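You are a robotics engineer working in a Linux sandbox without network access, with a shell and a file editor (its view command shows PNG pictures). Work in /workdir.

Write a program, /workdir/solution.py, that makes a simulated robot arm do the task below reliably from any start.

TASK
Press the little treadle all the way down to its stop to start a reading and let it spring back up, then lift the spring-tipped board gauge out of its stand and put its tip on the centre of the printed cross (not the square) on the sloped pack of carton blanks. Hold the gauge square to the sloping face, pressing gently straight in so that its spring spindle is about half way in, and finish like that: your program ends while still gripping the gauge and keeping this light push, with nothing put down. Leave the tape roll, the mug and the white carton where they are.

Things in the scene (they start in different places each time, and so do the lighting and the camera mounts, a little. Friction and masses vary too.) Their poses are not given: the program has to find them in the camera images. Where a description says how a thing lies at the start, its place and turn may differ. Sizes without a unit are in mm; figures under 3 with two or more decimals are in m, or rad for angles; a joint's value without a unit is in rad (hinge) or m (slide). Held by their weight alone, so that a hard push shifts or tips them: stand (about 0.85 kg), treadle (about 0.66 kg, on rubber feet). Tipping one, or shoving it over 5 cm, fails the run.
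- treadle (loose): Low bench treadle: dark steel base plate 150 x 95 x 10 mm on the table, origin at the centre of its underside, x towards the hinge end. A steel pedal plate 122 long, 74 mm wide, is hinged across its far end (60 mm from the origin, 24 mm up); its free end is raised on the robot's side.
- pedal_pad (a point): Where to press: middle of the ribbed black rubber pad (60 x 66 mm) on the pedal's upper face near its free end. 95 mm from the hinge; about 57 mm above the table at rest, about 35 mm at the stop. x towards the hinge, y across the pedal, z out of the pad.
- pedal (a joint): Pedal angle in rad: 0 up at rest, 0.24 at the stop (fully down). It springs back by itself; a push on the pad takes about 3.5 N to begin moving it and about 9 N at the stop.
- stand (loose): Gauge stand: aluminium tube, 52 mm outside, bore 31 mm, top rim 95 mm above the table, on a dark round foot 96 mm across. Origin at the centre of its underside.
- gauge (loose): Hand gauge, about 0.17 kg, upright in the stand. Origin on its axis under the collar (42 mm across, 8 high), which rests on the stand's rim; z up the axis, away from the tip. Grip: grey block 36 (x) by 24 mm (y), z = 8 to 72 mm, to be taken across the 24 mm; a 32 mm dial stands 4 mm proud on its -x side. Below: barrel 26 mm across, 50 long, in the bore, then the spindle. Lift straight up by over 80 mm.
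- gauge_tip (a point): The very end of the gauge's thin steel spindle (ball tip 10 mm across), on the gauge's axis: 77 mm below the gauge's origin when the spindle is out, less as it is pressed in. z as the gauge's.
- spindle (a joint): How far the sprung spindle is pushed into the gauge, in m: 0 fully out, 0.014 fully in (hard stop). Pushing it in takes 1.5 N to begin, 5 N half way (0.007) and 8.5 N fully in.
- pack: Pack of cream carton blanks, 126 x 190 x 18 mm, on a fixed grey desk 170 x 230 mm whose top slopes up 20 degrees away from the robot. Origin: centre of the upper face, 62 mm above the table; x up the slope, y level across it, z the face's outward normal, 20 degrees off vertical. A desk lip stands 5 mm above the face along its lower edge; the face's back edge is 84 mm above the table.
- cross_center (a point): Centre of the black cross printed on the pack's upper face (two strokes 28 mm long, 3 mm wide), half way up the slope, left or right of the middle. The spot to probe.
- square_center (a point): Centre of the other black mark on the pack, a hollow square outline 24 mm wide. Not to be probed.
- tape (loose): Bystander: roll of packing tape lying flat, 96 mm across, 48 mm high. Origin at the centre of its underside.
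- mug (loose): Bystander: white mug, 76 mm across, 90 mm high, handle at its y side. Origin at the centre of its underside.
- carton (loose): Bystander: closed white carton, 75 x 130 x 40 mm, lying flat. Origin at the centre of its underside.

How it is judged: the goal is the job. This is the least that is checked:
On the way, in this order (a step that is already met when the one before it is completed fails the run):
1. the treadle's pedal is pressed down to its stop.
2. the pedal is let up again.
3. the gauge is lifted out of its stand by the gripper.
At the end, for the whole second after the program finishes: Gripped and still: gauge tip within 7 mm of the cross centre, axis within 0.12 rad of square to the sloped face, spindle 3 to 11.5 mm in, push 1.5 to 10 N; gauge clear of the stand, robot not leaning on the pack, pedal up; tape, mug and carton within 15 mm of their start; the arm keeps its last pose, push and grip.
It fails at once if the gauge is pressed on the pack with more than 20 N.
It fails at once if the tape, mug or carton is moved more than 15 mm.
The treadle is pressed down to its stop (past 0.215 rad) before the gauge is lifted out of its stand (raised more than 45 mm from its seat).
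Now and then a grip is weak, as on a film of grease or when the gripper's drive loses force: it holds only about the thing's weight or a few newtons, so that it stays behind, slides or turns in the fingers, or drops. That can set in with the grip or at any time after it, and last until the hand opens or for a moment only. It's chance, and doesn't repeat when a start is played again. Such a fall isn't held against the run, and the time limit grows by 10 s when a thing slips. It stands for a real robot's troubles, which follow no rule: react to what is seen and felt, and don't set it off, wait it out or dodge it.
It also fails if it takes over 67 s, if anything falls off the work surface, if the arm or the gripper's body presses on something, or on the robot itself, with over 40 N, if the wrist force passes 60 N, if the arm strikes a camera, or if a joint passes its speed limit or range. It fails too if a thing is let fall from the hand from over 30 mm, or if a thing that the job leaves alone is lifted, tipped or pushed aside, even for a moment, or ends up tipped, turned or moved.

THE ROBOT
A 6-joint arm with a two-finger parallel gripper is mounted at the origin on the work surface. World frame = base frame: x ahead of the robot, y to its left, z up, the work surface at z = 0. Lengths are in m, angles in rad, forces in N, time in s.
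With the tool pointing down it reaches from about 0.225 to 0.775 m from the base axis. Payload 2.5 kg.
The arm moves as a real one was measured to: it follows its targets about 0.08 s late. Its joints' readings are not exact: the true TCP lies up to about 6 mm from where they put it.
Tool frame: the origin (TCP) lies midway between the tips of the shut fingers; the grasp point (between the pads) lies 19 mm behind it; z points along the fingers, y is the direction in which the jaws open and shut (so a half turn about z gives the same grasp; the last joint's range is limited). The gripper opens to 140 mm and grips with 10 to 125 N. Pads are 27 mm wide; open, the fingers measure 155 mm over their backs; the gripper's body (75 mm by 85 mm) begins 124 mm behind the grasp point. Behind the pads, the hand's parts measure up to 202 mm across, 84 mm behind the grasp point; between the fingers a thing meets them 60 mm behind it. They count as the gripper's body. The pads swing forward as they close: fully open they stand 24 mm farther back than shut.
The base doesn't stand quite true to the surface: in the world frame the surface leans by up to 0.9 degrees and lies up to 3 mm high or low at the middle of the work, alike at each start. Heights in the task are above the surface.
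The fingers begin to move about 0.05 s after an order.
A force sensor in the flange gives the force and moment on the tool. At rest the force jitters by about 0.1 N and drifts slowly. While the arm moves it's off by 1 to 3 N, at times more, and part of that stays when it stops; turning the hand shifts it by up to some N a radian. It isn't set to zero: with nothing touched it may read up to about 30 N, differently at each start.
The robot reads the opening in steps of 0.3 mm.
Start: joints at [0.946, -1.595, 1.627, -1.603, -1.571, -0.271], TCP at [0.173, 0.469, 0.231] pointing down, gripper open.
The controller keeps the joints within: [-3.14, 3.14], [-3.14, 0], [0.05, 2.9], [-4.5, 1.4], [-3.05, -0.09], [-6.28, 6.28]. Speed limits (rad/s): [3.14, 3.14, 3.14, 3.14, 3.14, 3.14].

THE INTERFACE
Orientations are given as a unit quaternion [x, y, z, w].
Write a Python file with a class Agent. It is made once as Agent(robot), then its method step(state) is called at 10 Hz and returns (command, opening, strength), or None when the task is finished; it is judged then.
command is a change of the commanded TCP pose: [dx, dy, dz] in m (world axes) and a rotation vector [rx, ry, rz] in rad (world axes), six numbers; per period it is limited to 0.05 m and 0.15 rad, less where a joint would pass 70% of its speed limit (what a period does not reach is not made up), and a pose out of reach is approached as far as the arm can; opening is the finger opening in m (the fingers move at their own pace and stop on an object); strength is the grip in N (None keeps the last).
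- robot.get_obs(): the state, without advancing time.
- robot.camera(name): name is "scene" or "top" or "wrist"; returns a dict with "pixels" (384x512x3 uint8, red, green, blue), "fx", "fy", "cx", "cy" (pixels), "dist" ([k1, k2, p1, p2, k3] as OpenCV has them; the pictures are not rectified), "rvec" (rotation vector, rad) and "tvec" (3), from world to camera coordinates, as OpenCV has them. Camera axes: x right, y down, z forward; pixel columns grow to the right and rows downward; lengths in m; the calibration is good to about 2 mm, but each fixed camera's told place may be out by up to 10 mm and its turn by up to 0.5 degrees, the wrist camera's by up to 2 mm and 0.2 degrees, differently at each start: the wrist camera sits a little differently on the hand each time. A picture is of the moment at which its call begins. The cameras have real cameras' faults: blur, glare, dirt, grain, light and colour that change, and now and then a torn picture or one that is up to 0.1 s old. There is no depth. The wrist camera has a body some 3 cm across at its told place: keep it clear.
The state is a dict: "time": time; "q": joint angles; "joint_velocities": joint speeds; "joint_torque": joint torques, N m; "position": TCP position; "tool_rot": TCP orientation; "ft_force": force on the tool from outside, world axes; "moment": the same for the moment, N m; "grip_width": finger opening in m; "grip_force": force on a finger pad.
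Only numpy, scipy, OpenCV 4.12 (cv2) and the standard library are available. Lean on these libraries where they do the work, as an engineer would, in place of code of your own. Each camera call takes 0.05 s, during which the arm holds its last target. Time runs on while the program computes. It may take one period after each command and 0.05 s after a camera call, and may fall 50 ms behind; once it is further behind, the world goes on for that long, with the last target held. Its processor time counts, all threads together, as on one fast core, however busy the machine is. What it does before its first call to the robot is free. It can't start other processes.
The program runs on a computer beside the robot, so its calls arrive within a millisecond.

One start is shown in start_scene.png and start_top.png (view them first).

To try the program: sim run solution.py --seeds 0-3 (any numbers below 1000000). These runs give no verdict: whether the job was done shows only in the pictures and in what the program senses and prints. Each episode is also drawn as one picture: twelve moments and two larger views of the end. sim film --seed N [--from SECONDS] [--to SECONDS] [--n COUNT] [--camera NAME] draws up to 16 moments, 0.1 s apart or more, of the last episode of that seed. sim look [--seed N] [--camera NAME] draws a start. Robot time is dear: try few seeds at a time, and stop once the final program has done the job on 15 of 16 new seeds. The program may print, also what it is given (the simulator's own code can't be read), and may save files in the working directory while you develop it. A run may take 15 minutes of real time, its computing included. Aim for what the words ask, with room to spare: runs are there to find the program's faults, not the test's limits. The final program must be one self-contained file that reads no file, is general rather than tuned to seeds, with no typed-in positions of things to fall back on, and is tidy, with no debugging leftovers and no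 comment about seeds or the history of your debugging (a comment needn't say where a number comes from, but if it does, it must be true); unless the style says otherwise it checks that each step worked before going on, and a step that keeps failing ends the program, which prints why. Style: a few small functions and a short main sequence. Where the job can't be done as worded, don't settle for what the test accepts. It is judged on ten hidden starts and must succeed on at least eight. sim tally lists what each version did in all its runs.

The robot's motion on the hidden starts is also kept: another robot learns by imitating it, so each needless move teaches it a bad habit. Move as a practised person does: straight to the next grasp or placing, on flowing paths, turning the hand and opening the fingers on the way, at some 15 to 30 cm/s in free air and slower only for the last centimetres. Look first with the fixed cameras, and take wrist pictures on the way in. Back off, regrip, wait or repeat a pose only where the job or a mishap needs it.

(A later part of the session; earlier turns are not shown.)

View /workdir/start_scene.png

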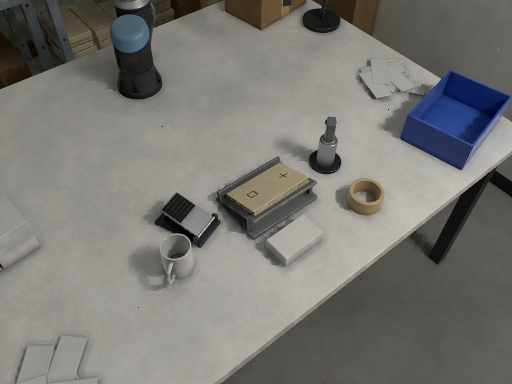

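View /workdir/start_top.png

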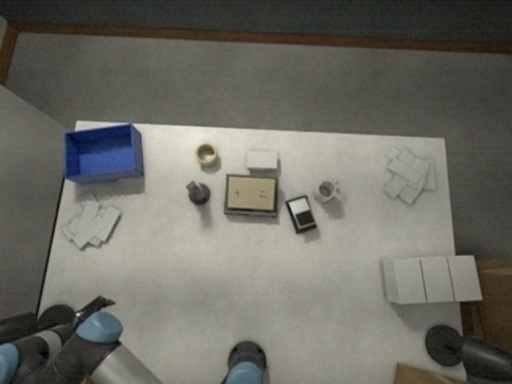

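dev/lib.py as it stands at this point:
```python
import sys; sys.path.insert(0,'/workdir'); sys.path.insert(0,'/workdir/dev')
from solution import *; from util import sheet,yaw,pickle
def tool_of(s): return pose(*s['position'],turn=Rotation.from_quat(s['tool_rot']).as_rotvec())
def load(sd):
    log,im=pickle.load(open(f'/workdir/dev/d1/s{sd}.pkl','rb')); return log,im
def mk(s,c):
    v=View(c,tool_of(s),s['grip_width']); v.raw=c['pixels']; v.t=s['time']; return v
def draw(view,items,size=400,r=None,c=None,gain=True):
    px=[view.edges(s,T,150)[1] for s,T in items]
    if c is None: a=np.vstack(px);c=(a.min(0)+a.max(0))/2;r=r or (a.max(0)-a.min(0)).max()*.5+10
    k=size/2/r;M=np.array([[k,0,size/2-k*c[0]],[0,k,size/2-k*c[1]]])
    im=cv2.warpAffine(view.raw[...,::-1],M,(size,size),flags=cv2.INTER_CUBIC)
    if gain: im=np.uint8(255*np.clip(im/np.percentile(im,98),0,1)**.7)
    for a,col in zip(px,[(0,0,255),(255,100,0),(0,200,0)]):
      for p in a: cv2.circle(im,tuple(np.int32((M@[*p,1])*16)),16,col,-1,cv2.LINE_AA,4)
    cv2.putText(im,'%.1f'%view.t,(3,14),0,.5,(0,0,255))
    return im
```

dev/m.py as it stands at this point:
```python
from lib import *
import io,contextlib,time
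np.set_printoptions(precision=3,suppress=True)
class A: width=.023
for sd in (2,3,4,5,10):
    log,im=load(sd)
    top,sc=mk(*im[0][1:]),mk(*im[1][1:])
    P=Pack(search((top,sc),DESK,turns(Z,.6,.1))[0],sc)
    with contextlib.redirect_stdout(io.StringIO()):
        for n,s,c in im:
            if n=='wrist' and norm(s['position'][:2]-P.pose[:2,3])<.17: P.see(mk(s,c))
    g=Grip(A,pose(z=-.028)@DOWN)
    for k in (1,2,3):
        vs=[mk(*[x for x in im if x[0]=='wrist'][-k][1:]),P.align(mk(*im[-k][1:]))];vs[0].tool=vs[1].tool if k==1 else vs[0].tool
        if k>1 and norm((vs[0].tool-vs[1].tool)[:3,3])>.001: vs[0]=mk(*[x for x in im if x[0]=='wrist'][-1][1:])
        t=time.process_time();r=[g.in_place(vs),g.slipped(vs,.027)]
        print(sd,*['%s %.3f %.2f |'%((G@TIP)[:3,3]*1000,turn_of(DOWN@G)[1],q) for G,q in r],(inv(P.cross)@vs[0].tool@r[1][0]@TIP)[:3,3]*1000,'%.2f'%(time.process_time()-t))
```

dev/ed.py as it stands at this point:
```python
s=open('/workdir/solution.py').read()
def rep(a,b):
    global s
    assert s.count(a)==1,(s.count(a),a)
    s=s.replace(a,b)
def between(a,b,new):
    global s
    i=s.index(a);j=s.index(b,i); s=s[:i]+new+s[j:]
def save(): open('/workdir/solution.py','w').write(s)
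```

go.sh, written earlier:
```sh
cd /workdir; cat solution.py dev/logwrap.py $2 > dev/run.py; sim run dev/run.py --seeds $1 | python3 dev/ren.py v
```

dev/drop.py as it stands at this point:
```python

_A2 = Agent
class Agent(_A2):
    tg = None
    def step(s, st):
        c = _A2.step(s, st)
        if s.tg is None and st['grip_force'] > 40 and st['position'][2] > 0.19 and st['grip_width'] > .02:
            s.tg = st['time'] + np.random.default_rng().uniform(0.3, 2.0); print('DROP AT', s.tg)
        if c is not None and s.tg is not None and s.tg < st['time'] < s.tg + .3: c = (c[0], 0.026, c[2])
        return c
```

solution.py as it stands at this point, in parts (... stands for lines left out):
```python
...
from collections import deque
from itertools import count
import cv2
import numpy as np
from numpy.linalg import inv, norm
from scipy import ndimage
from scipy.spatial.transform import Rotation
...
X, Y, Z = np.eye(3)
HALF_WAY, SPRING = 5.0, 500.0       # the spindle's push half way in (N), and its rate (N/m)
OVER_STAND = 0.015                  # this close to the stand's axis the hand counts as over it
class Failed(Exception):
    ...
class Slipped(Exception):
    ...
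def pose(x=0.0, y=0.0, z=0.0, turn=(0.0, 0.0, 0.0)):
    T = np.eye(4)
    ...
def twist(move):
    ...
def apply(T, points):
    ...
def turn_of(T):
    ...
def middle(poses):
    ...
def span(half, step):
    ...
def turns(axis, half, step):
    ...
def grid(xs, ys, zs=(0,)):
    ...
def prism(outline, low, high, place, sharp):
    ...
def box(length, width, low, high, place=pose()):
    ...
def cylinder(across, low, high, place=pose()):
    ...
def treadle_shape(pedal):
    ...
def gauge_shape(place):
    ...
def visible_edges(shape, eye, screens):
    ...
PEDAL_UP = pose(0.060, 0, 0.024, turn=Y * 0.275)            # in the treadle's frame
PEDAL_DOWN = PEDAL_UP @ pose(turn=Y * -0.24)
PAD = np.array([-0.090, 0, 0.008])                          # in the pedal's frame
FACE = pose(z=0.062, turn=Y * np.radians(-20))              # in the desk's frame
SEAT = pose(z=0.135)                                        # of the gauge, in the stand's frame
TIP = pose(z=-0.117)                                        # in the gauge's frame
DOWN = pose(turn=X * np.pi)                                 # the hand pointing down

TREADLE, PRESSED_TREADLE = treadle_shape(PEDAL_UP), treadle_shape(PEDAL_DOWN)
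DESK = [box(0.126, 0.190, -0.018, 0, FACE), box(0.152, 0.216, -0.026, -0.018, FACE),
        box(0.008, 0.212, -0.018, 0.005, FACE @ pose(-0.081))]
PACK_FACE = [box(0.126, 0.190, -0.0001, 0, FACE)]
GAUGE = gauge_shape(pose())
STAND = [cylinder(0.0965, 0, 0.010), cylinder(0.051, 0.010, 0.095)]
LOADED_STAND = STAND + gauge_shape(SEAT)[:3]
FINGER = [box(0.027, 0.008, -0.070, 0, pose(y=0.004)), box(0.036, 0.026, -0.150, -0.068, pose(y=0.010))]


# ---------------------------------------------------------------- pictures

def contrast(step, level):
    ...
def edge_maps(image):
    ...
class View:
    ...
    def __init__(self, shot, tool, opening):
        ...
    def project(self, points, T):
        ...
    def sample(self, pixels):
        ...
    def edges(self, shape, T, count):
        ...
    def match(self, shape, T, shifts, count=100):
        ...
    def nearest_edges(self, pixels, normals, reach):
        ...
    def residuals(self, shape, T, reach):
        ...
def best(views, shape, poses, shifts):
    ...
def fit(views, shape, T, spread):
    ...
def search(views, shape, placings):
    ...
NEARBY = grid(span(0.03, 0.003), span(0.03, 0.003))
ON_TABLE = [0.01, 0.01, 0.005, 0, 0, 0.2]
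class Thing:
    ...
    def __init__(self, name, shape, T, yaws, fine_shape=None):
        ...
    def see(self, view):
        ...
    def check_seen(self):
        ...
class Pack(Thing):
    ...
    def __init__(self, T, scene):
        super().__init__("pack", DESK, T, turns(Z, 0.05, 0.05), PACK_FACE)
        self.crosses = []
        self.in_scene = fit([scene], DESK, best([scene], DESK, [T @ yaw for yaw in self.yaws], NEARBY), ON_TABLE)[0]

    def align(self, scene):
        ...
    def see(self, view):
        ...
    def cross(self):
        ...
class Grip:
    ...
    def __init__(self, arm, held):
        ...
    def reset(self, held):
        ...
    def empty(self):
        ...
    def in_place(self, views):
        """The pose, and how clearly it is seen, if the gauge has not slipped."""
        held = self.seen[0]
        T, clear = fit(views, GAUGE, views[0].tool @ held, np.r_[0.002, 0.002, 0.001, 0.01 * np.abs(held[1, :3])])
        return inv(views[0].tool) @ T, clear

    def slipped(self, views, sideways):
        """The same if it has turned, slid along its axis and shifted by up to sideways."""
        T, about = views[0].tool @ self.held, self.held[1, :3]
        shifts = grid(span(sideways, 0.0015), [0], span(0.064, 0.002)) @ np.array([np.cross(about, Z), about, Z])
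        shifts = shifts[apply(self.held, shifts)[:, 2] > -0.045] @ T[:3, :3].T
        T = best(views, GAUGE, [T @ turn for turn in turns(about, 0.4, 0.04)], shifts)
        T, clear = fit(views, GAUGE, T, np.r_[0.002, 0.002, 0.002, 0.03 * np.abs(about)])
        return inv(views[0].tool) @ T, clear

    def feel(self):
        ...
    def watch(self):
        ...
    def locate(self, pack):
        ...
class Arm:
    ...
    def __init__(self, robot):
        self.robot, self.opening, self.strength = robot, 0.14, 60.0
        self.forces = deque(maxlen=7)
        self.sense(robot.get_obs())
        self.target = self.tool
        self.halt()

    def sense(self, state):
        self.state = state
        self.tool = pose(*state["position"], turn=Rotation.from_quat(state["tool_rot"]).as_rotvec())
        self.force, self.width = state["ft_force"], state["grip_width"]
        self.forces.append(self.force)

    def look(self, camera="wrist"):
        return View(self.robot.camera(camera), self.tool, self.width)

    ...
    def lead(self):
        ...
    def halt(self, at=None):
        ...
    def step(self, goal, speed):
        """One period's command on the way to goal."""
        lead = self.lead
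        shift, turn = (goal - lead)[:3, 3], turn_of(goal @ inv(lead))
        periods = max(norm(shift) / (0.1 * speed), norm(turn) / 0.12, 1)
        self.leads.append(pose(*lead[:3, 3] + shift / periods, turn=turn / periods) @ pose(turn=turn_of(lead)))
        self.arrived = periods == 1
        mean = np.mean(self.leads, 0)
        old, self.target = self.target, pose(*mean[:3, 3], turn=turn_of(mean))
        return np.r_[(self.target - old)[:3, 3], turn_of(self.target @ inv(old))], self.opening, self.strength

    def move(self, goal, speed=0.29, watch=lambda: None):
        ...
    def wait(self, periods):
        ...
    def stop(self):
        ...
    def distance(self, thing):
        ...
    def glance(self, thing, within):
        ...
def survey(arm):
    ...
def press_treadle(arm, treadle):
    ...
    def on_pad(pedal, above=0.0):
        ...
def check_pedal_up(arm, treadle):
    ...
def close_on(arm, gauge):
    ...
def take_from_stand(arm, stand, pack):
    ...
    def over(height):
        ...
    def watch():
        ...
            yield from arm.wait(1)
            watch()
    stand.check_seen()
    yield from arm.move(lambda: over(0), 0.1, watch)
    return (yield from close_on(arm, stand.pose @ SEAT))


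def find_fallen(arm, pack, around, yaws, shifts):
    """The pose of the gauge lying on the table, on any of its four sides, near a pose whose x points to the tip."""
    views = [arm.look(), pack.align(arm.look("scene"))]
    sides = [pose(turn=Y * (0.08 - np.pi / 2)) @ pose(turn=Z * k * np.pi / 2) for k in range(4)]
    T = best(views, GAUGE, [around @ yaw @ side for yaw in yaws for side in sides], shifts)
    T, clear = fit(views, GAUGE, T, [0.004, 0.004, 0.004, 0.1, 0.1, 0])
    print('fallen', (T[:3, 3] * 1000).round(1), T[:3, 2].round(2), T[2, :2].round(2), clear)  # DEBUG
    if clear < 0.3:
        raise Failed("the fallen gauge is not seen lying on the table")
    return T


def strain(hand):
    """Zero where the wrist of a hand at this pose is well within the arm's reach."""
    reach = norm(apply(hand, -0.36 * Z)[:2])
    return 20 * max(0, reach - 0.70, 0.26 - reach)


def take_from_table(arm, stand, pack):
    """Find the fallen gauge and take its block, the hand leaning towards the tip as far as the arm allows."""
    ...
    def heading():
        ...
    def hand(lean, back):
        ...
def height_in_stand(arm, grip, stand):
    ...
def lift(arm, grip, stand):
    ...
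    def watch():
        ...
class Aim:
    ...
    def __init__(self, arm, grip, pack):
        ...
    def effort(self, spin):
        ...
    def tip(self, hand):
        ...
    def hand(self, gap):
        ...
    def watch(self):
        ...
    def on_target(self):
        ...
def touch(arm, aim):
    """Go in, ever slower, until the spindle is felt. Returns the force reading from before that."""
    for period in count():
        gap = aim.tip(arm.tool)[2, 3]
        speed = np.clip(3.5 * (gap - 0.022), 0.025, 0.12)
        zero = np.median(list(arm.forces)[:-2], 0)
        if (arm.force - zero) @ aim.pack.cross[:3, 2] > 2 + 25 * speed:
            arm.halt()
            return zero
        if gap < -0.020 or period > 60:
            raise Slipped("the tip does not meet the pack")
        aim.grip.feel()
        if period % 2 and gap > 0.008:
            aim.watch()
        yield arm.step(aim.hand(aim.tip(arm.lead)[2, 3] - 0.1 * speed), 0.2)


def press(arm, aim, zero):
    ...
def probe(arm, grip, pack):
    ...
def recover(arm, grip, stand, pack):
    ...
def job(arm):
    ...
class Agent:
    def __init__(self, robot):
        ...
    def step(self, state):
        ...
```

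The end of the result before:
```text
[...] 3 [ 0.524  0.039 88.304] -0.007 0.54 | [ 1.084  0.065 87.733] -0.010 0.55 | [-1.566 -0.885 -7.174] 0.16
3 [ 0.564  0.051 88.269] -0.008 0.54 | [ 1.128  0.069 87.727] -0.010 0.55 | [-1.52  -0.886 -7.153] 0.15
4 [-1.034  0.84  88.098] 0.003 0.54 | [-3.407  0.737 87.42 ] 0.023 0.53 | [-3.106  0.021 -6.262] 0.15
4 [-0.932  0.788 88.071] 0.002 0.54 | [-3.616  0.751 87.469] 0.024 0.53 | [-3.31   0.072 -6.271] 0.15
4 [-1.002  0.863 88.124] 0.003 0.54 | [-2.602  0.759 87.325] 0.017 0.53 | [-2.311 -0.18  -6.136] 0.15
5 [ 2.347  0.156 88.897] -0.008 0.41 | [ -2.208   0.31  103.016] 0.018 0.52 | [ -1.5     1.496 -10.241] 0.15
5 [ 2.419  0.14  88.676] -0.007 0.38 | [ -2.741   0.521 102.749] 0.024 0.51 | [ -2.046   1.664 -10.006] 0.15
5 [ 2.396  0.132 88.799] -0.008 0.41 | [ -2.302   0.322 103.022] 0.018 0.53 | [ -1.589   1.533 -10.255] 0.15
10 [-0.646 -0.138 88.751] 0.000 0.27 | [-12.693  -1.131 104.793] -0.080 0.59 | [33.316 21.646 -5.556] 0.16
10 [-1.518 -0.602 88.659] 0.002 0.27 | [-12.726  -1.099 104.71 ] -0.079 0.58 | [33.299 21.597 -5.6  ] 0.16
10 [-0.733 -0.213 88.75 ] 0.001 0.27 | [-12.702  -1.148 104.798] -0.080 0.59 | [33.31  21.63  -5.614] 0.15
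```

```bash
cd /workdir; cat > dev/ends.py <<'E'
from lib import *
import io,contextlib
a,b=map(int,sys.argv[1].split('-'));ims=[]
for sd in range(a,b+1):
    log,im=load(sd)
    top,sc=mk(*im[0][1:]),mk(*im[1][1:])
    P=Pack(search((top,sc),DESK,turns(Z,.6,.1))[0],sc)
    with contextlib.redirect_stdout(io.StringIO()):
        for n,s,c in im:
            if n=='wrist' and norm(s['position'][:2]-P.pose[:2,3])<.14 and s['position'][2]>.13: P.see(mk(s,c))
    v=P.align(mk(*im[-1][1:])); v.raw=np.uint8(np.mean([x[2]['pixels'] for x in im[-3:]],0)); v.t=sd
    ims.append(draw(v,[],400,30,v.project(np.array([[0,0,.025]]),P.cross)[0]))
sheet(ims,4,'dev/a.png')
E
sed -i 's/uniform(0.3, 2.0)/uniform(0.2, 1.6)/' dev/drop.py
bash dev/go.sh 6-9 dev/drop.py | grep -v -E '^    (treadle|gauge|pack|   cross|stand)'; python3 dev/ends.py 6-9
```

View /workdir/dev/a.png

```text
seed 6: ran (15.2 s, 2.15 s of it while the program computed)
  peaks (forces smoothed over 0.04 s; joint_speed as a share of its limit): {'wrist_N': 16.43, 'joint_speed': 0.32}
  printed:
    stop at -0.002735618727893435
    up/down 0.68 0.54
       held 9.2 [-1.2 -0.2 88.1] 0.001 0.50 [-4.1  0.2 84.7] 0.038 0.51 58
       held 9.4 [-0.2 -0.1 87.9] -0.003 0.47 [-4.3  0.2 86.2] 0.034 0.48 58
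       held 9.7 [-0.5 -0.  88.2] -0.003 0.46 [-3.5  0.1 86.5] 0.026 0.45 58
    DROP AT 10.396356215891405
       held 9.9 [-0.9  0.  88.1] 0.0 0.44 [-1.3  0.  88.5] 0.001 0.46 58
       held 10.2 [-0.2  0.  87.7] -0.001 0.47 [-0.4 -0.  87.7] -0.001 0.48 58
       held 10.4 [-1.1  0.4 88.1] 0.003 0.40 [-2.5  0.4 88.5] 0.013 0.41 58
       held 10.7 [-0.2 -1.3 88.5] 0.005 0.28 [-32.3  -1.8  99.5] 0.274 0.42 0
       held 10.7 [ 0.2 -0.5 88.7] 0.0 0.22 [-21.2  -0.9  92.6] 0.171 0.25 0
    At 10.7 s the gauge has moved in the fingers.
    fallen [596.  -41.9  29. ] [0.12 0.99 0.05] [1. 0.] 0.2983948541677397
    Stopped: the fallen gauge is not seen lying on the table.
seed 7: ran (32.79 s, 3.19 s of it while the program computed)
  peaks (forces smoothed over 0.04 s; joint_speed as a share of its limit): {'wrist_N': 20.27, 'joint_speed': 0.39}
  printed:
    stop at -0.000592025553404707
    up/down 0.72 0.57
       held 10.8 [ 0.1 -0.5 88.5] -0.005 0.39 [ 4.8 -0.4 88.6] -0.042 0.42 58
       held 11.1 [ 0.  -0.3 88.6] -0.005 0.45 [ 1.9 -0.5 88.4] -0.019 0.46 58
       held 11.3 [-0.3 -0.4 88.6] -0.003 0.41 [-6.9 -0.8 85.7] 0.058 0.44 58
    DROP AT 12.350188236643293
       held 11.6 [-0.2 -0.2 88.7] -0.005 0.42 [ 1.8 -0.4 88.2] -0.019 0.42 58
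       held 11.8 [-0.3 -0.2 88.7] -0.004 0.46 [ 4.  -0.4 88.7] -0.038 0.43 58
       held 12.1 [-0.4 -0.3 88.7] -0.005 0.45 [ 0.1 -0.2 88.8] -0.009 0.47 58
       held 12.3 [-0.4 -0.3 88.8] -0.004 0.47 [-0.  -0.1 89.5] -0.011 0.49 58
       held 12.6 [-0.4 -1.1 89.8] 0.008 0.42 [-1.3 -0.9 94.3] -0.005 0.47 0
       held 12.8 [-0.4  1.4 89. ] -0.0 0.18 [-44.6   1.8 144.1] 0.396 0.32 0
       held 12.8 [ 0.4 -1.3 89. ] -0.002 0.20 [-41.2  -0.3  85.3] 0.351 0.28 0
    At 12.8 s the gauge has moved in the fingers.
    fallen [312.1  16.5  28. ] [-0.74 -0.66  0.12] [-0.01  0.99] 0.3511251035590944
    fallen [310.6  20.8  32.1] [-0.75 -0.66  0.06] [ 1. -0.] 0.3901846710413266
       held 19.4 [108.6   0.4   7.2] -1.41 0.31 [110.5   1.2   1.5] -1.474 0.37 57
       held 19.7 [108.5   1.3   7.6] -1.409 0.42 [110.3   1.8   2. ] -1.469 0.44 57
       held 19.9 [108.6   1.2   7.3] -1.41 0.43 [109.    1.7   5.9] -1.421 0.45 57
       held 20.2 [108.6   1.3   7.3] -1.411 0.42 [109.    1.9   5.9] -1.42 0.45 57
       held 20.4 [108.6   1.1   7.1] -1.411 0.38 [109.1   2.1   5.4] -1.425 0.47 57
       held 20.4 [108.5   1.7   8.1] -1.409 0.13 [ 74.6   0.9 -39.4] -1.772 0.25 57
    At 20.4 s the gauge has moved in the fingers.
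       locate [109.6   0.9   4.4] -1.421 0.48 [111.3   1.8  -0.4] -1.477 0.53
       locate [109.6   1.1   4.4] -1.421 0.48 [111.3   1.8  -0.4] -1.477 0.54
       locate [109.6   0.8   4.5] -1.421 0.45 [110.6   2.    1.1] -1.451 0.52
    height inf
       held 21.7 [110.7   2.2   0.5] -1.476 0.46 [111.2   2.1  -1.8] -1.499 0.46 57
       held 21.9 [110.7   2.    0.4] -1.476 0.44 [111.    2.   -0.8] -1.494 0.45 57
       held 22.2 [110.9   2.   -0.3] -1.477 0.44 [110.3   2.1   1.5] -1.47 0.45 57
       held 22.4 [ 1.107e+02  2.000e+00 -1.000e-01] -1.477 0.43 [111.1   1.9  -1.8] -1.502 0.44 57
       held 22.7 [110.9   1.9  -0.3] -1.479 0.42 [111.3   1.8  -2.7] -1.51 0.44 57
       held 22.8 [110.9   2.1  -0.9] -1.478 0.44 [111.5   2.1  -3.5] -1.511 0.45 57
       held 23.1 [110.9   2.   -0.8] -1.477 0.45 [111.9   1.9  -4.6] -1.517 0.45 57
       held 23.3 [111.    1.9  -1.2] -1.478 0.46 [110.8   2.   -0.8] -1.48 0.46 57
       held 23.6 [110.8   1.8  -0.4] -1.476 0.45 [108.6   1.7   6.3] -1.408 0.44 57
    pushes [2.9 3.2 4.3 4.9 5.1]
       locate [111.4   1.8  -2.7] -1.477 0.38 [103.6   1.7  -8.2] -1.507 0.43
       locate [111.4   1.8  -2.6] -1.477 0.38 [103.7   1.6  -8.3] -1.508 0.42
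       locate [111.4   1.8  -2.6] -1.477 0.38 [103.6   1.7  -8.2] -1.508 0.43
    final push 5.329992755287678
    END tip [ 3.9  5.4 -2.9] 0.03
       held 26.6 [104.2   1.6  -8.1] -1.508 0.35 [108.7   1.7   4.9] -1.392 0.43 57
       held 26.6 [104.3   1.6  -8. ] -1.507 0.34 [105.4   1.4  14.3] -1.311 0.42 57
    At 26.6 s the gauge has moved in the fingers.
       locate [104.    1.6  -8.2] -1.506 0.43 [105.    1.6  -7.6] -1.501 0.43
    height inf
       held 27.4 [104.    1.7  -8.2] -1.508 0.35 [110.7   2.   -1. ] -1.453 0.44 57
       held 27.4 [103.8   2.9  -8.6] -1.509 0.32 [103.8   2.1   6.4] -1.383 0.40 57
    At 27.4 s the gauge has moved in the fingers.
       locate [104.    1.7  -8.2] -1.508 0.43 [104.2   1.7  -8.2] -1.508 0.44
    height inf
       held 28.1 [103.8   1.6  -8.7] -1.509 0.35 [110.8   2.   -1.3] -1.455 0.43 57
       held 28.1 [103.    2.7  -9.6] -1.512 0.32 [101.5   2.1  14.3] -1.313 0.41 57
    At 28.1 s the gauge has moved in the fingers.
       locate [103.8   1.8  -8.3] -1.508 0.45 [103.8   1.8  -8.3] -1.507 0.45
    height inf
       held 28.8 [104.    1.6  -8.6] -1.509 0.35 [111.9   1.9  -4.5] -1.475 0.44 57
       held 28.8 [103.4   2.4  -8.5] -1.508 0.34 [108.8   2.6  -2. ] -1.459 0.43 57
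    At 28.8 s the gauge has moved in the fingers.
       locate [104.1   1.7  -8.2] -1.508 0.44 [104.2   1.7  -8.1] -1.507 0.44
    height inf
       held 29.7 [103.9   1.8  -8.5] -1.509 0.35 [110.9   2.2  -1.2] -1.455 0.43 57
       held 29.9 [103.7   1.7  -8.8] -1.509 0.33 [111.6   1.9  -3.7] -1.47 0.44 57
       held 29.9 [ 1.038e+02  1.000e-01 -7.900e+00] -1.508 0.30 [110.7   1.1  13.7] -1.317 0.41 57
    At 29.9 s the gauge has moved in the fingers.
       locate [104.3   2.   -5.1] -1.504 0.44 [111.6   1.8  -4.2] -1.501 0.43
    height inf
       held 30.7 [103.8   1.7  -8.8] -1.51 0.34 [111.5   1.9  -3.2] -1.467 0.45 57
       held 30.7 [103.    2.7  -9.9] -1.512 0.33 [106.3   2.2   1.8] -1.423 0.42 57
    At 30.7 s the gauge has moved in the fingers.
       locate [104.2   2.   -5.3] -1.502 0.42 [111.6   1.8  -4.1] -1.499 0.43
    height inf
    Stopped: the gauge keeps slipping.
seed 8: ran (26.41 s, 2.76 s of it while the program computed)
  peaks (forces smoothed over 0.04 s; joint_speed as a share of its limit): {'wrist_N': 25.55, 'joint_speed': 0.48}
  printed:
    stop at -0.0006996390565912544
    up/down 0.7 0.55
       held 8.6 [-0.8 -0.6 88.3] -0.002 0.53 [-2.8 -0.9 85. ] 0.024 0.52 58
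       held 8.8 [-0.3 -0.7 88.3] -0.005 0.54 [ 0.2 -0.8 87.2] -0.005 0.55 58
       held 9.1 [-0.7 -0.5 88.4] -0.003 0.50 [-0.6 -0.7 87.3] 0.0 0.51 58
    DROP AT 9.5499110238421
       held 9.3 [-1.1 -0.6 88.5] -0.001 0.52 [-1.6 -0.7 87.1] 0.007 0.51 58
       held 9.6 [-0.9 -0.3 88.5] -0.002 0.53 [-0.8 -0.4 87.5] -0.0 0.54 58
       held 9.9 [-0.8  0.2 89.1] -0.0 0.24 [-48.4  -0.2 143. ] 0.411 0.32 0
       held 9.9 [-0.4  0.1 88.9] -0.001 0.10 [ 23.8  -1.3 137.2] -0.217 0.20 0
    At 9.9 s the gauge has moved in the fingers.
    fallen [302.2  42.   18.7] [ 0.6  -0.8   0.06] [0. 1.] 0.36720426990354715
    fallen [297.   44.1  18.5] [ 0.54 -0.84  0.03] [-0. -1.] 0.42994373290375487
       held 17.5 [74.1 -0.  79.4] -0.576 0.40 [80.9  0.1 65.7] -0.681 0.52 60
       held 17.5 [74.6  0.3 79.8] -0.576 0.40 [84.6  0.3 63.4] -0.703 0.56 60
    At 17.5 s the gauge has moved in the fingers.
       locate [74.9  0.  78.4] -0.58 0.45 [84.7  0.5 67. ] -0.765 0.46
    height inf
       held 18.3 [74.1  0.1 79.3] -0.577 0.40 [81.6  0.  65.5] -0.684 0.52 60
       held 18.3 [74.6  0.3 79.6] -0.576 0.41 [84.8  0.2 63.2] -0.704 0.56 60
    At 18.3 s the gauge has moved in the fingers.
       locate [74.7  0.  78.5] -0.578 0.45 [83.6  0.5 67.2] -0.746 0.49
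    height inf
       held 19.1 [74.2  0.1 79.2] -0.577 0.41 [81.1  0.1 65.7] -0.682 0.54 60
       held 19.1 [74.5  0.3 79.8] -0.576 0.42 [84.9  0.3 63.1] -0.705 0.57 60
    At 19.1 s the gauge has moved in the fingers.
       locate [74.9  0.3 78.3] -0.58 0.45 [80.2  0.5 68.5] -0.687 0.49
       locate [75.   0.3 78.3] -0.58 0.45 [80.2  0.5 68.5] -0.688 0.49
       locate [74.9  0.3 78.3] -0.58 0.45 [80.1  0.5 68.6] -0.687 0.49
    height inf
       held 20.3 [80.4  0.4 67.9] -0.69 0.57 [81.5  0.4 66.8] -0.703 0.57 60
       held 20.5 [80.2  0.4 68.1] -0.69 0.57 [81.2  0.4 67. ] -0.7 0.57 60
       held 20.8 [80.2  0.5 68.1] -0.69 0.57 [81.3  0.4 66.8] -0.702 0.57 60
       held 21.0 [80.8  0.4 67.3] -0.692 0.53 [81.8  0.4 66. ] -0.706 0.54 60
       held 21.3 [80.9  0.3 67.2] -0.691 0.48 [81.8  0.3 65.9] -0.706 0.49 60
       held 21.5 [81.1  0.3 67.1] -0.69 0.49 [81.6  0.3 66.1] -0.702 0.49 60
       held 21.8 [81.1  0.3 67.6] -0.688 0.51 [81.3  0.2 67.3] -0.689 0.52 60
       held 22.0 [81.   0.3 67.8] -0.686 0.50 [80.9  0.3 67.8] -0.681 0.50 60
       held 22.3 [80.6  0.5 68.8] -0.686 0.51 [80.8  0.4 68.5] -0.683 0.52 60
       held 22.5 [81.2  0.3 67.8] -0.688 0.55 [81.4  0.2 67.3] -0.687 0.55 60
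       held 22.7 [81.1  0.3 67.1] -0.688 0.55 [81.3  0.1 66.5] -0.685 0.57 60
       held 22.9 [81.1  0.4 67. ] -0.69 0.54 [82.   0.3 65.8] -0.697 0.53 60
       held 23.2 [81.2  0.3 66.8] -0.69 0.56 [81.5  0.2 66.1] -0.689 0.56 60
       held 23.4 [81.2  0.2 66.8] -0.69 0.58 [81.7  0.2 65.9] -0.692 0.59 60
    pushes [3.4 3.8 4.2 5.  5.1]
       locate [82.2  0.1 64.6] -0.688 0.56 [82.2 -0.  64.4] -0.685 0.57
    final push 5.3671825225258445
    END tip [ 0.   0.  -8.4] 0.0
seed 9: ran (18.21 s, 2.41 s of it while the program computed)
  peaks (forces smoothed over 0.04 s; joint_speed as a share of its limit): {'wrist_N': 26.79, 'joint_speed': 0.58}
  printed:
    stop at -0.0016692082209296064
    up/down 0.71 0.56
       held 9.4 [-0.4  0.9 88.1] -0.005 0.41 [-12.9   0.6  81.8] 0.109 0.41 58
       held 9.7 [-0.4  0.8 88.1] -0.005 0.51 [ 0.1  0.7 86.8] -0.003 0.52 59
       held 9.9 [-0.4  0.8 88.2] -0.005 0.43 [-8.2  0.7 85.7] 0.06 0.41 59
    DROP AT 11.362294204183819
       held 10.2 [-0.2  0.8 88. ] -0.006 0.40 [-0.9  0.8 85. ] 0.01 0.43 59
       held 10.4 [-0.2  0.9 87.9] -0.005 0.46 [ 0.3  0.9 87.1] -0.006 0.47 59
       held 10.7 [-2.1  1.1 88.9] 0.003 0.16 [-42.1   2.9 127.2] 0.364 0.29 59
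       held 10.7 [ 0.1 -0.1 89.3] 0.004 0.16 [-40.7   0.9 119.1] 0.353 0.22 59
    At 10.7 s the gauge has moved in the fingers.
       locate [ 0.2  0.6 87. ] -0.003 0.37 [ 4.6  0.2 83.1] -0.02 0.39
    height inf
       held 11.6 [ 0.2  1.1 89.2] 0.002 0.36 [-1.3  1.6 94. ] 0.005 0.42 0
       held 11.8 [-1.9 -1.9 88.9] 0.001 0.21 [-45.3   0.9  83. ] 0.392 0.20 0
       held 11.8 [-0.1  0.2 89.1] -0.001 0.20 [-40.9  -0.5  97.4] 0.345 0.31 0
    At 11.8 s the gauge has moved in the fingers.
    fallen [ 618.3 -110.5   26.7] [-0.98 -0.17  0.09] [1. 0.] 0.33307405101246756
    fallen [ 607.4 -114.5   27.5] [-0.99 -0.16  0.03] [ 1. -0.] 0.29368650217597403
    Stopped: the fallen gauge is not seen lying on the table.
seed 6 drawn, picture: /workdir/pics/film_43_6.png
seed 7 drawn, picture: /workdir/pics/film_43_7.png
seed 8 drawn, picture: /workdir/pics/film_43_8.png
seed 9 drawn, picture: /workdir/pics/film_43_9.png
4 run
```

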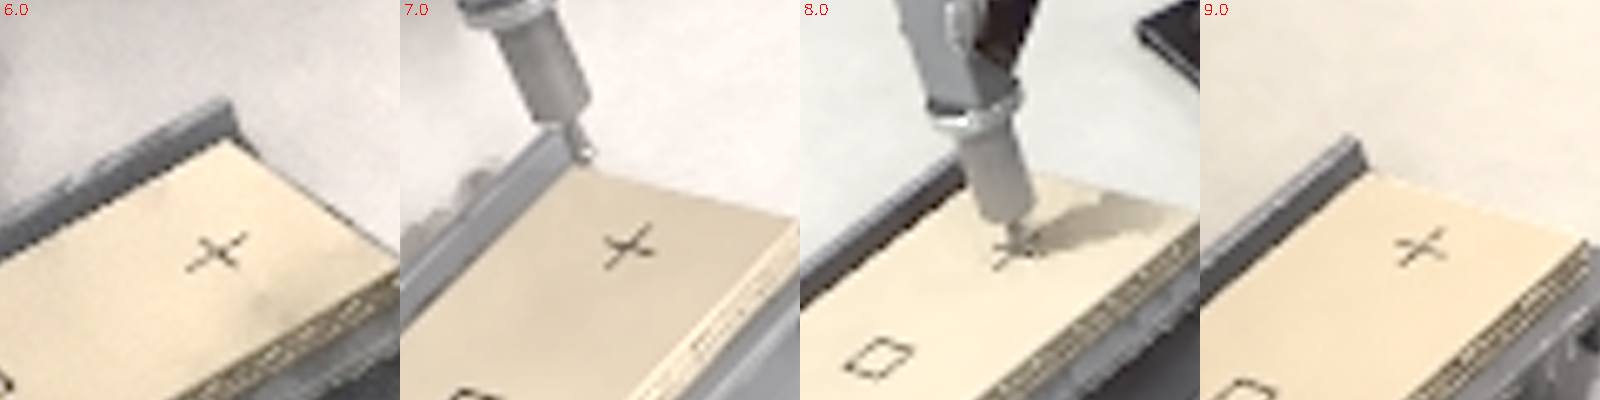

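```bash
cd /workdir; cat > dev/m.py <<'E'
from lib import *
ims=[]
g=lambda a,t:cv2.putText(np.uint8(255*np.clip(cv2.resize(a[...,::-1],(500,375),interpolation=cv2.INTER_CUBIC)/np.percentile(a,99),0,1)**.8),t,(3,14),0,.5,(0,0,255))
for sd,ts in ((6,[13.2]),(9,[14]),(7,[15,17.5,21.3,25]),(8,[12,15.5])):
    log,im=load(sd)
    for t in ts:
        k=min([i for i,x in enumerate(im) if x[0]=='scene'],key=lambda i:abs(im[i][1]['time']-t))
        ims+=[g(im[k-1][2]['pixels'][30:330,56:456],'%d %.1f'%(sd,im[k][1]['time'])),g(im[k][2]['pixels'][60:270,80:360],'')]
log,im=load(9)
for n,s,c in im:
    if 10.3<s['time']<11.2 and n=='wrist': ims.append(g(c['pixels'],'%.2f'%s['time']))
sheet(ims[:20],4,'dev/a.png')
E
python3 dev/m.py
```

View /workdir/dev/a.png

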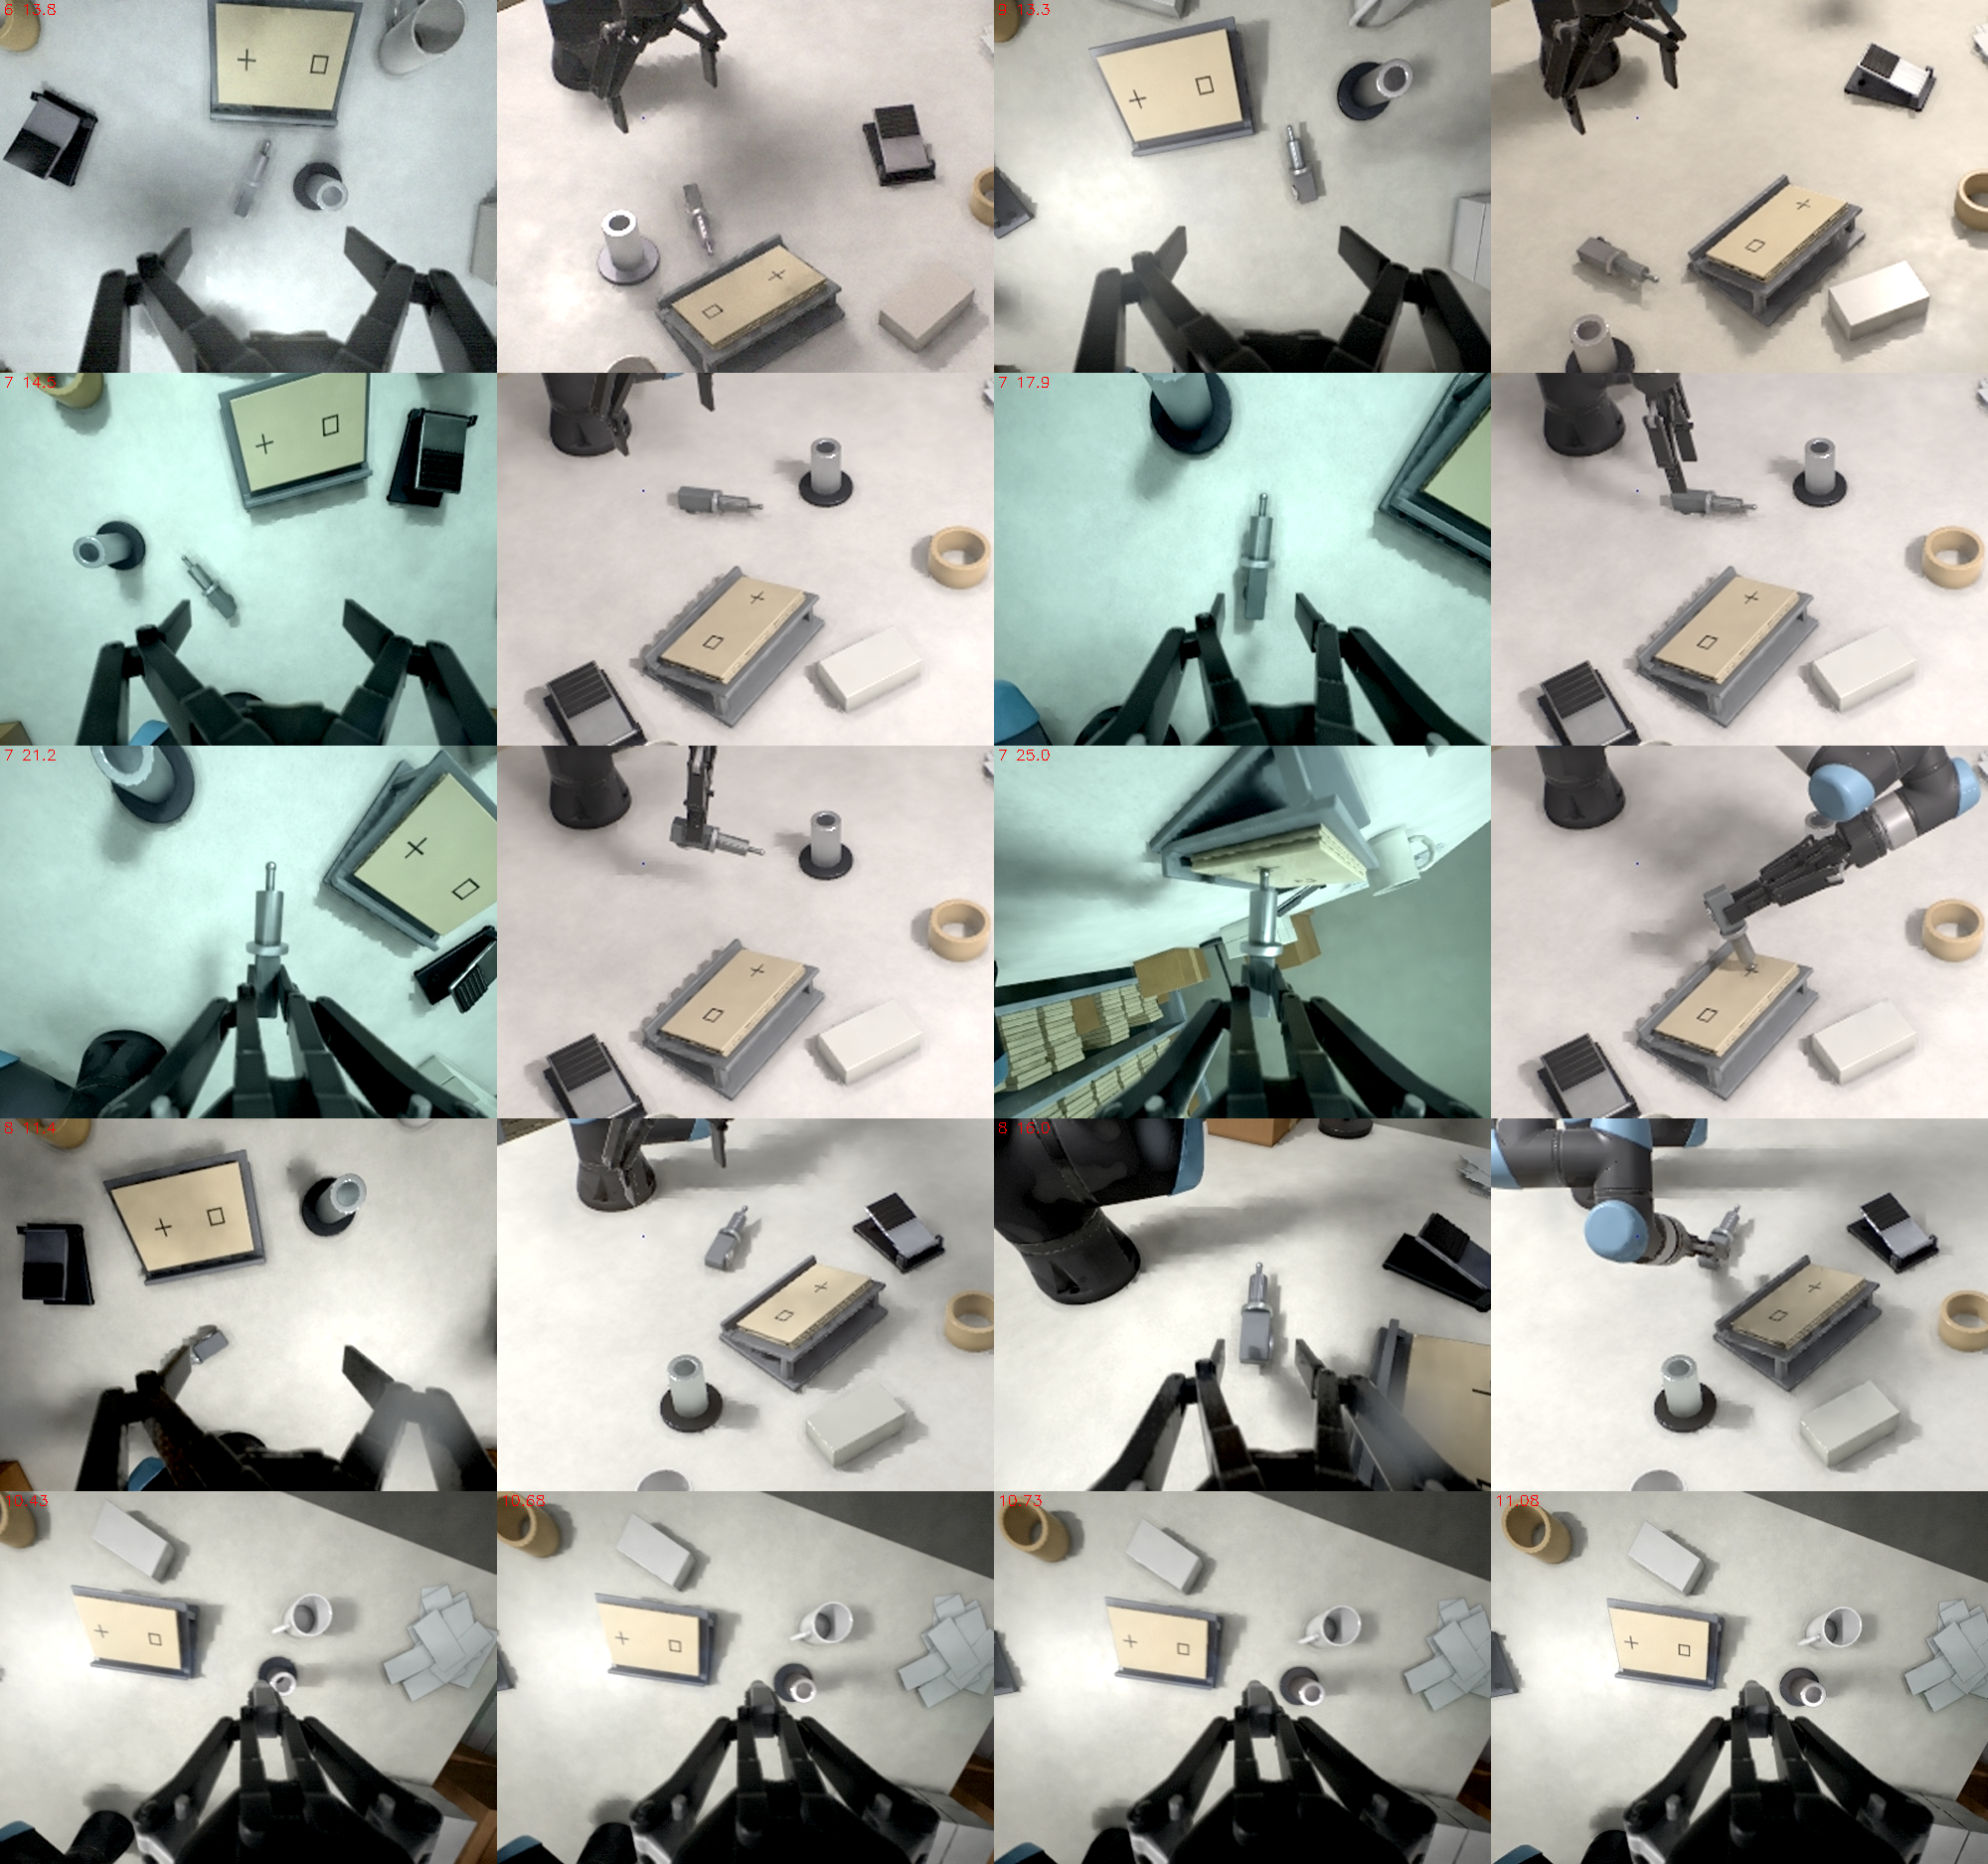

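```bash
cd /workdir/dev; python3 - <<'E'
from ed import *
rep('''        return View(self.robot.camera(camera), self.tool, self.width)''','''        self.sense(self.robot.get_obs())
        return View(self.robot.camera(camera), self.tool, self.width)''')
rep('''        self.forces.append(self.force)
''','')
rep('''        """One period's command on the way to goal."""
''','''        """One period's command on the way to goal."""
        self.forces.append(self.force)
''')
rep("self.forces = deque(maxlen=7)","self.forces = deque(maxlen=6)")
rep("list(arm.forces)[:-2]","list(arm.forces)[:-1]")
rep("GAUGE = gauge_shape(pose())\n","GAUGE = gauge_shape(pose())\nGAUGE_BODY = GAUGE[:4]                                      # without the spindle, whose length changes\n")
rep("fit(views, GAUGE, views[0].tool @ held,","fit(views, GAUGE_BODY, views[0].tool @ held,")
rep("best(views, GAUGE, [T @ turn for turn in turns(about","best(views, GAUGE_BODY, [T @ turn for turn in turns(about")
rep("fit(views, GAUGE, T, np.r_[0.002, 0.002, 0.002,","fit(views, GAUGE_BODY, T, np.r_[0.002, 0.002, 0.002,")
rep("        self.crosses = []\n","        self.crosses, self.first_scene = [], scene\n")
between("def find_fallen","def strain",'''def find_fallen(arm, pack, around, yaws, shifts):
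    """The pose of the gauge lying on the table, on any of its four sides, near a pose whose x points to
    the tip. Of the scene camera's edges only those count that were not there at the start."""
    views = [arm.look(), pack.align(arm.look("scene"))]
    views[1].maps = 2 * (views[1].maps - pack.first_scene.maps)
    sides = [pose(turn=Y * (0.08 - np.pi / 2)) @ pose(turn=Z * k * np.pi / 2) for k in range(4)]
    T = best(views, GAUGE, [around @ yaw @ side for yaw in yaws for side in sides], shifts)
    T, clear = fit(views, GAUGE, T, [0.002, 0.002, 0.004, 0.1, 0.1, 0])
    print('fallen', (T[:3, 3] * 1000).round(1), T[:3, 2].round(2), T[2, :2].round(2), clear)  # DEBUG
    if clear < 0.25:
        raise Failed("the fallen gauge is not seen lying on the table")
    return T


''')
save()
E
cd ..; cat > dev/m.py <<'E'
from lib import *
import io,contextlib,time
np.set_printoptions(precision=3,suppress=True)
class Fake:
    width=.023
    def __init__(s,im,k): s.im=im;s.k=k;s.v=[]
    def look(s,n='wrist'): s.k+=1; s.v.append(mk(*s.im[s.k-1][1:])); return s.v[-1]
ims=[]
for sd,ts in ((6,[13.2]),(9,[14]),(7,[15,17.5]),(8,[12,15.5])):
    log,im=load(sd)
    top,sc=mk(*im[0][1:]),mk(*im[1][1:])
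    P=Pack(search((top,sc),DESK,turns(Z,.6,.1))[0],sc)
    with contextlib.redirect_stdout(io.StringIO()):
        for n,s,c in im:
            if n=='wrist' and norm(s['position'][:2]-P.pose[:2,3])<.17 and s['time']<11: P.see(mk(s,c))
    for j,t in enumerate(ts):
        k=min([i for i,x in enumerate(im) if x[0]=='scene'],key=lambda i:abs(im[i][1]['time']-t))
        a=Fake(im,k-1);p=im[k][1]['position'];t0=time.process_time()
        if j==0: T=find_fallen(a,P,pose(p[0]+.08,p[1],P.pose[2,3]+.019),turns(Z,np.pi,.17),grid(span(.22,.006),span(.22,.006)))
        else: T=find_fallen(a,P,pose(*T[:2,3],P.pose[2,3]+.019,Z*np.arctan2(-T[1,2],-T[0,2])),turns(Z,.1,.05),grid(span(.01,.002),span(.01,.002)))
        print(time.process_time()-t0)
        ims+=[draw(v,[(GAUGE,T)]) for v in a.v]
sheet(ims,4,'dev/a.png')
log,im=load(9); g=Grip(Fake,pose(z=-.028)@DOWN)
for n,s,c in im:
    if 10.1<s['time']<11.2 and n=='wrist':
        t0=time.process_time();v=mk(s,c);t1=time.process_time();q=g.in_place([v])[1];t2=time.process_time();q2=g.slipped([v],0)[1];t3=time.process_time();print(s['time'],q,q2,t1-t0,t2-t1,t3-t2)
print([round(s['time'],2) for s,_,_ in log if 10<s['time']<11])
E
python3 dev/m.py
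```

View /workdir/dev/a.png

```text
fallen [438.3 -67.8  26.6] [-0.94  0.33 -0.01] [1. 0.] 0.32551894600047804
1.9713045969999998
fallen [ 446.5 -224.6   24.6] [-0.94 -0.33  0.04] [0. 1.] 0.3315368810719001
1.9287650579999998
fallen [307.   29.2  25.1] [-0.79 -0.61 -0.  ] [ 1. -0.] 0.3897442007458093
1.9080483200000007
fallen [303.9  28.4  22.5] [-0.77 -0.64  0.04] [ 1. -0.] 0.3676079681459615
0.09207424599999925
fallen [303.4  39.3  23.3] [ 0.57 -0.82 -0.  ] [0. 1.] 0.4202530783358315
2.064978087
fallen [302.1  36.4  23.4] [ 0.56 -0.83  0.05] [-0. -1.] 0.41206481832798647
0.10844796499999987
10.1833 0.4090984766794397 0.4422281759857606 0.014615923000000919 0.007468637000000555 0.026739045999999433
10.4333 0.45736015116582934 0.49635391406471513 0.012762391000000761 0.006471153999999757 0.02520249500000027
10.6833 0.1631067276463535 0.24610476665300515 0.012665093000000738 0.006489736999998996 0.022318099000001368
10.7333 0.4587982993572897 0.49110576963659125 0.0124231599999991 0.00873817800000154 0.02922621599999964
11.0833 0.4820483701593323 0.5213194813148497 0.012607722000000265 0.007749774000000542 0.031193767999999622
[10.08, 10.18, 10.33, 10.43, 10.58, 10.68, 10.88, 10.98]
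```

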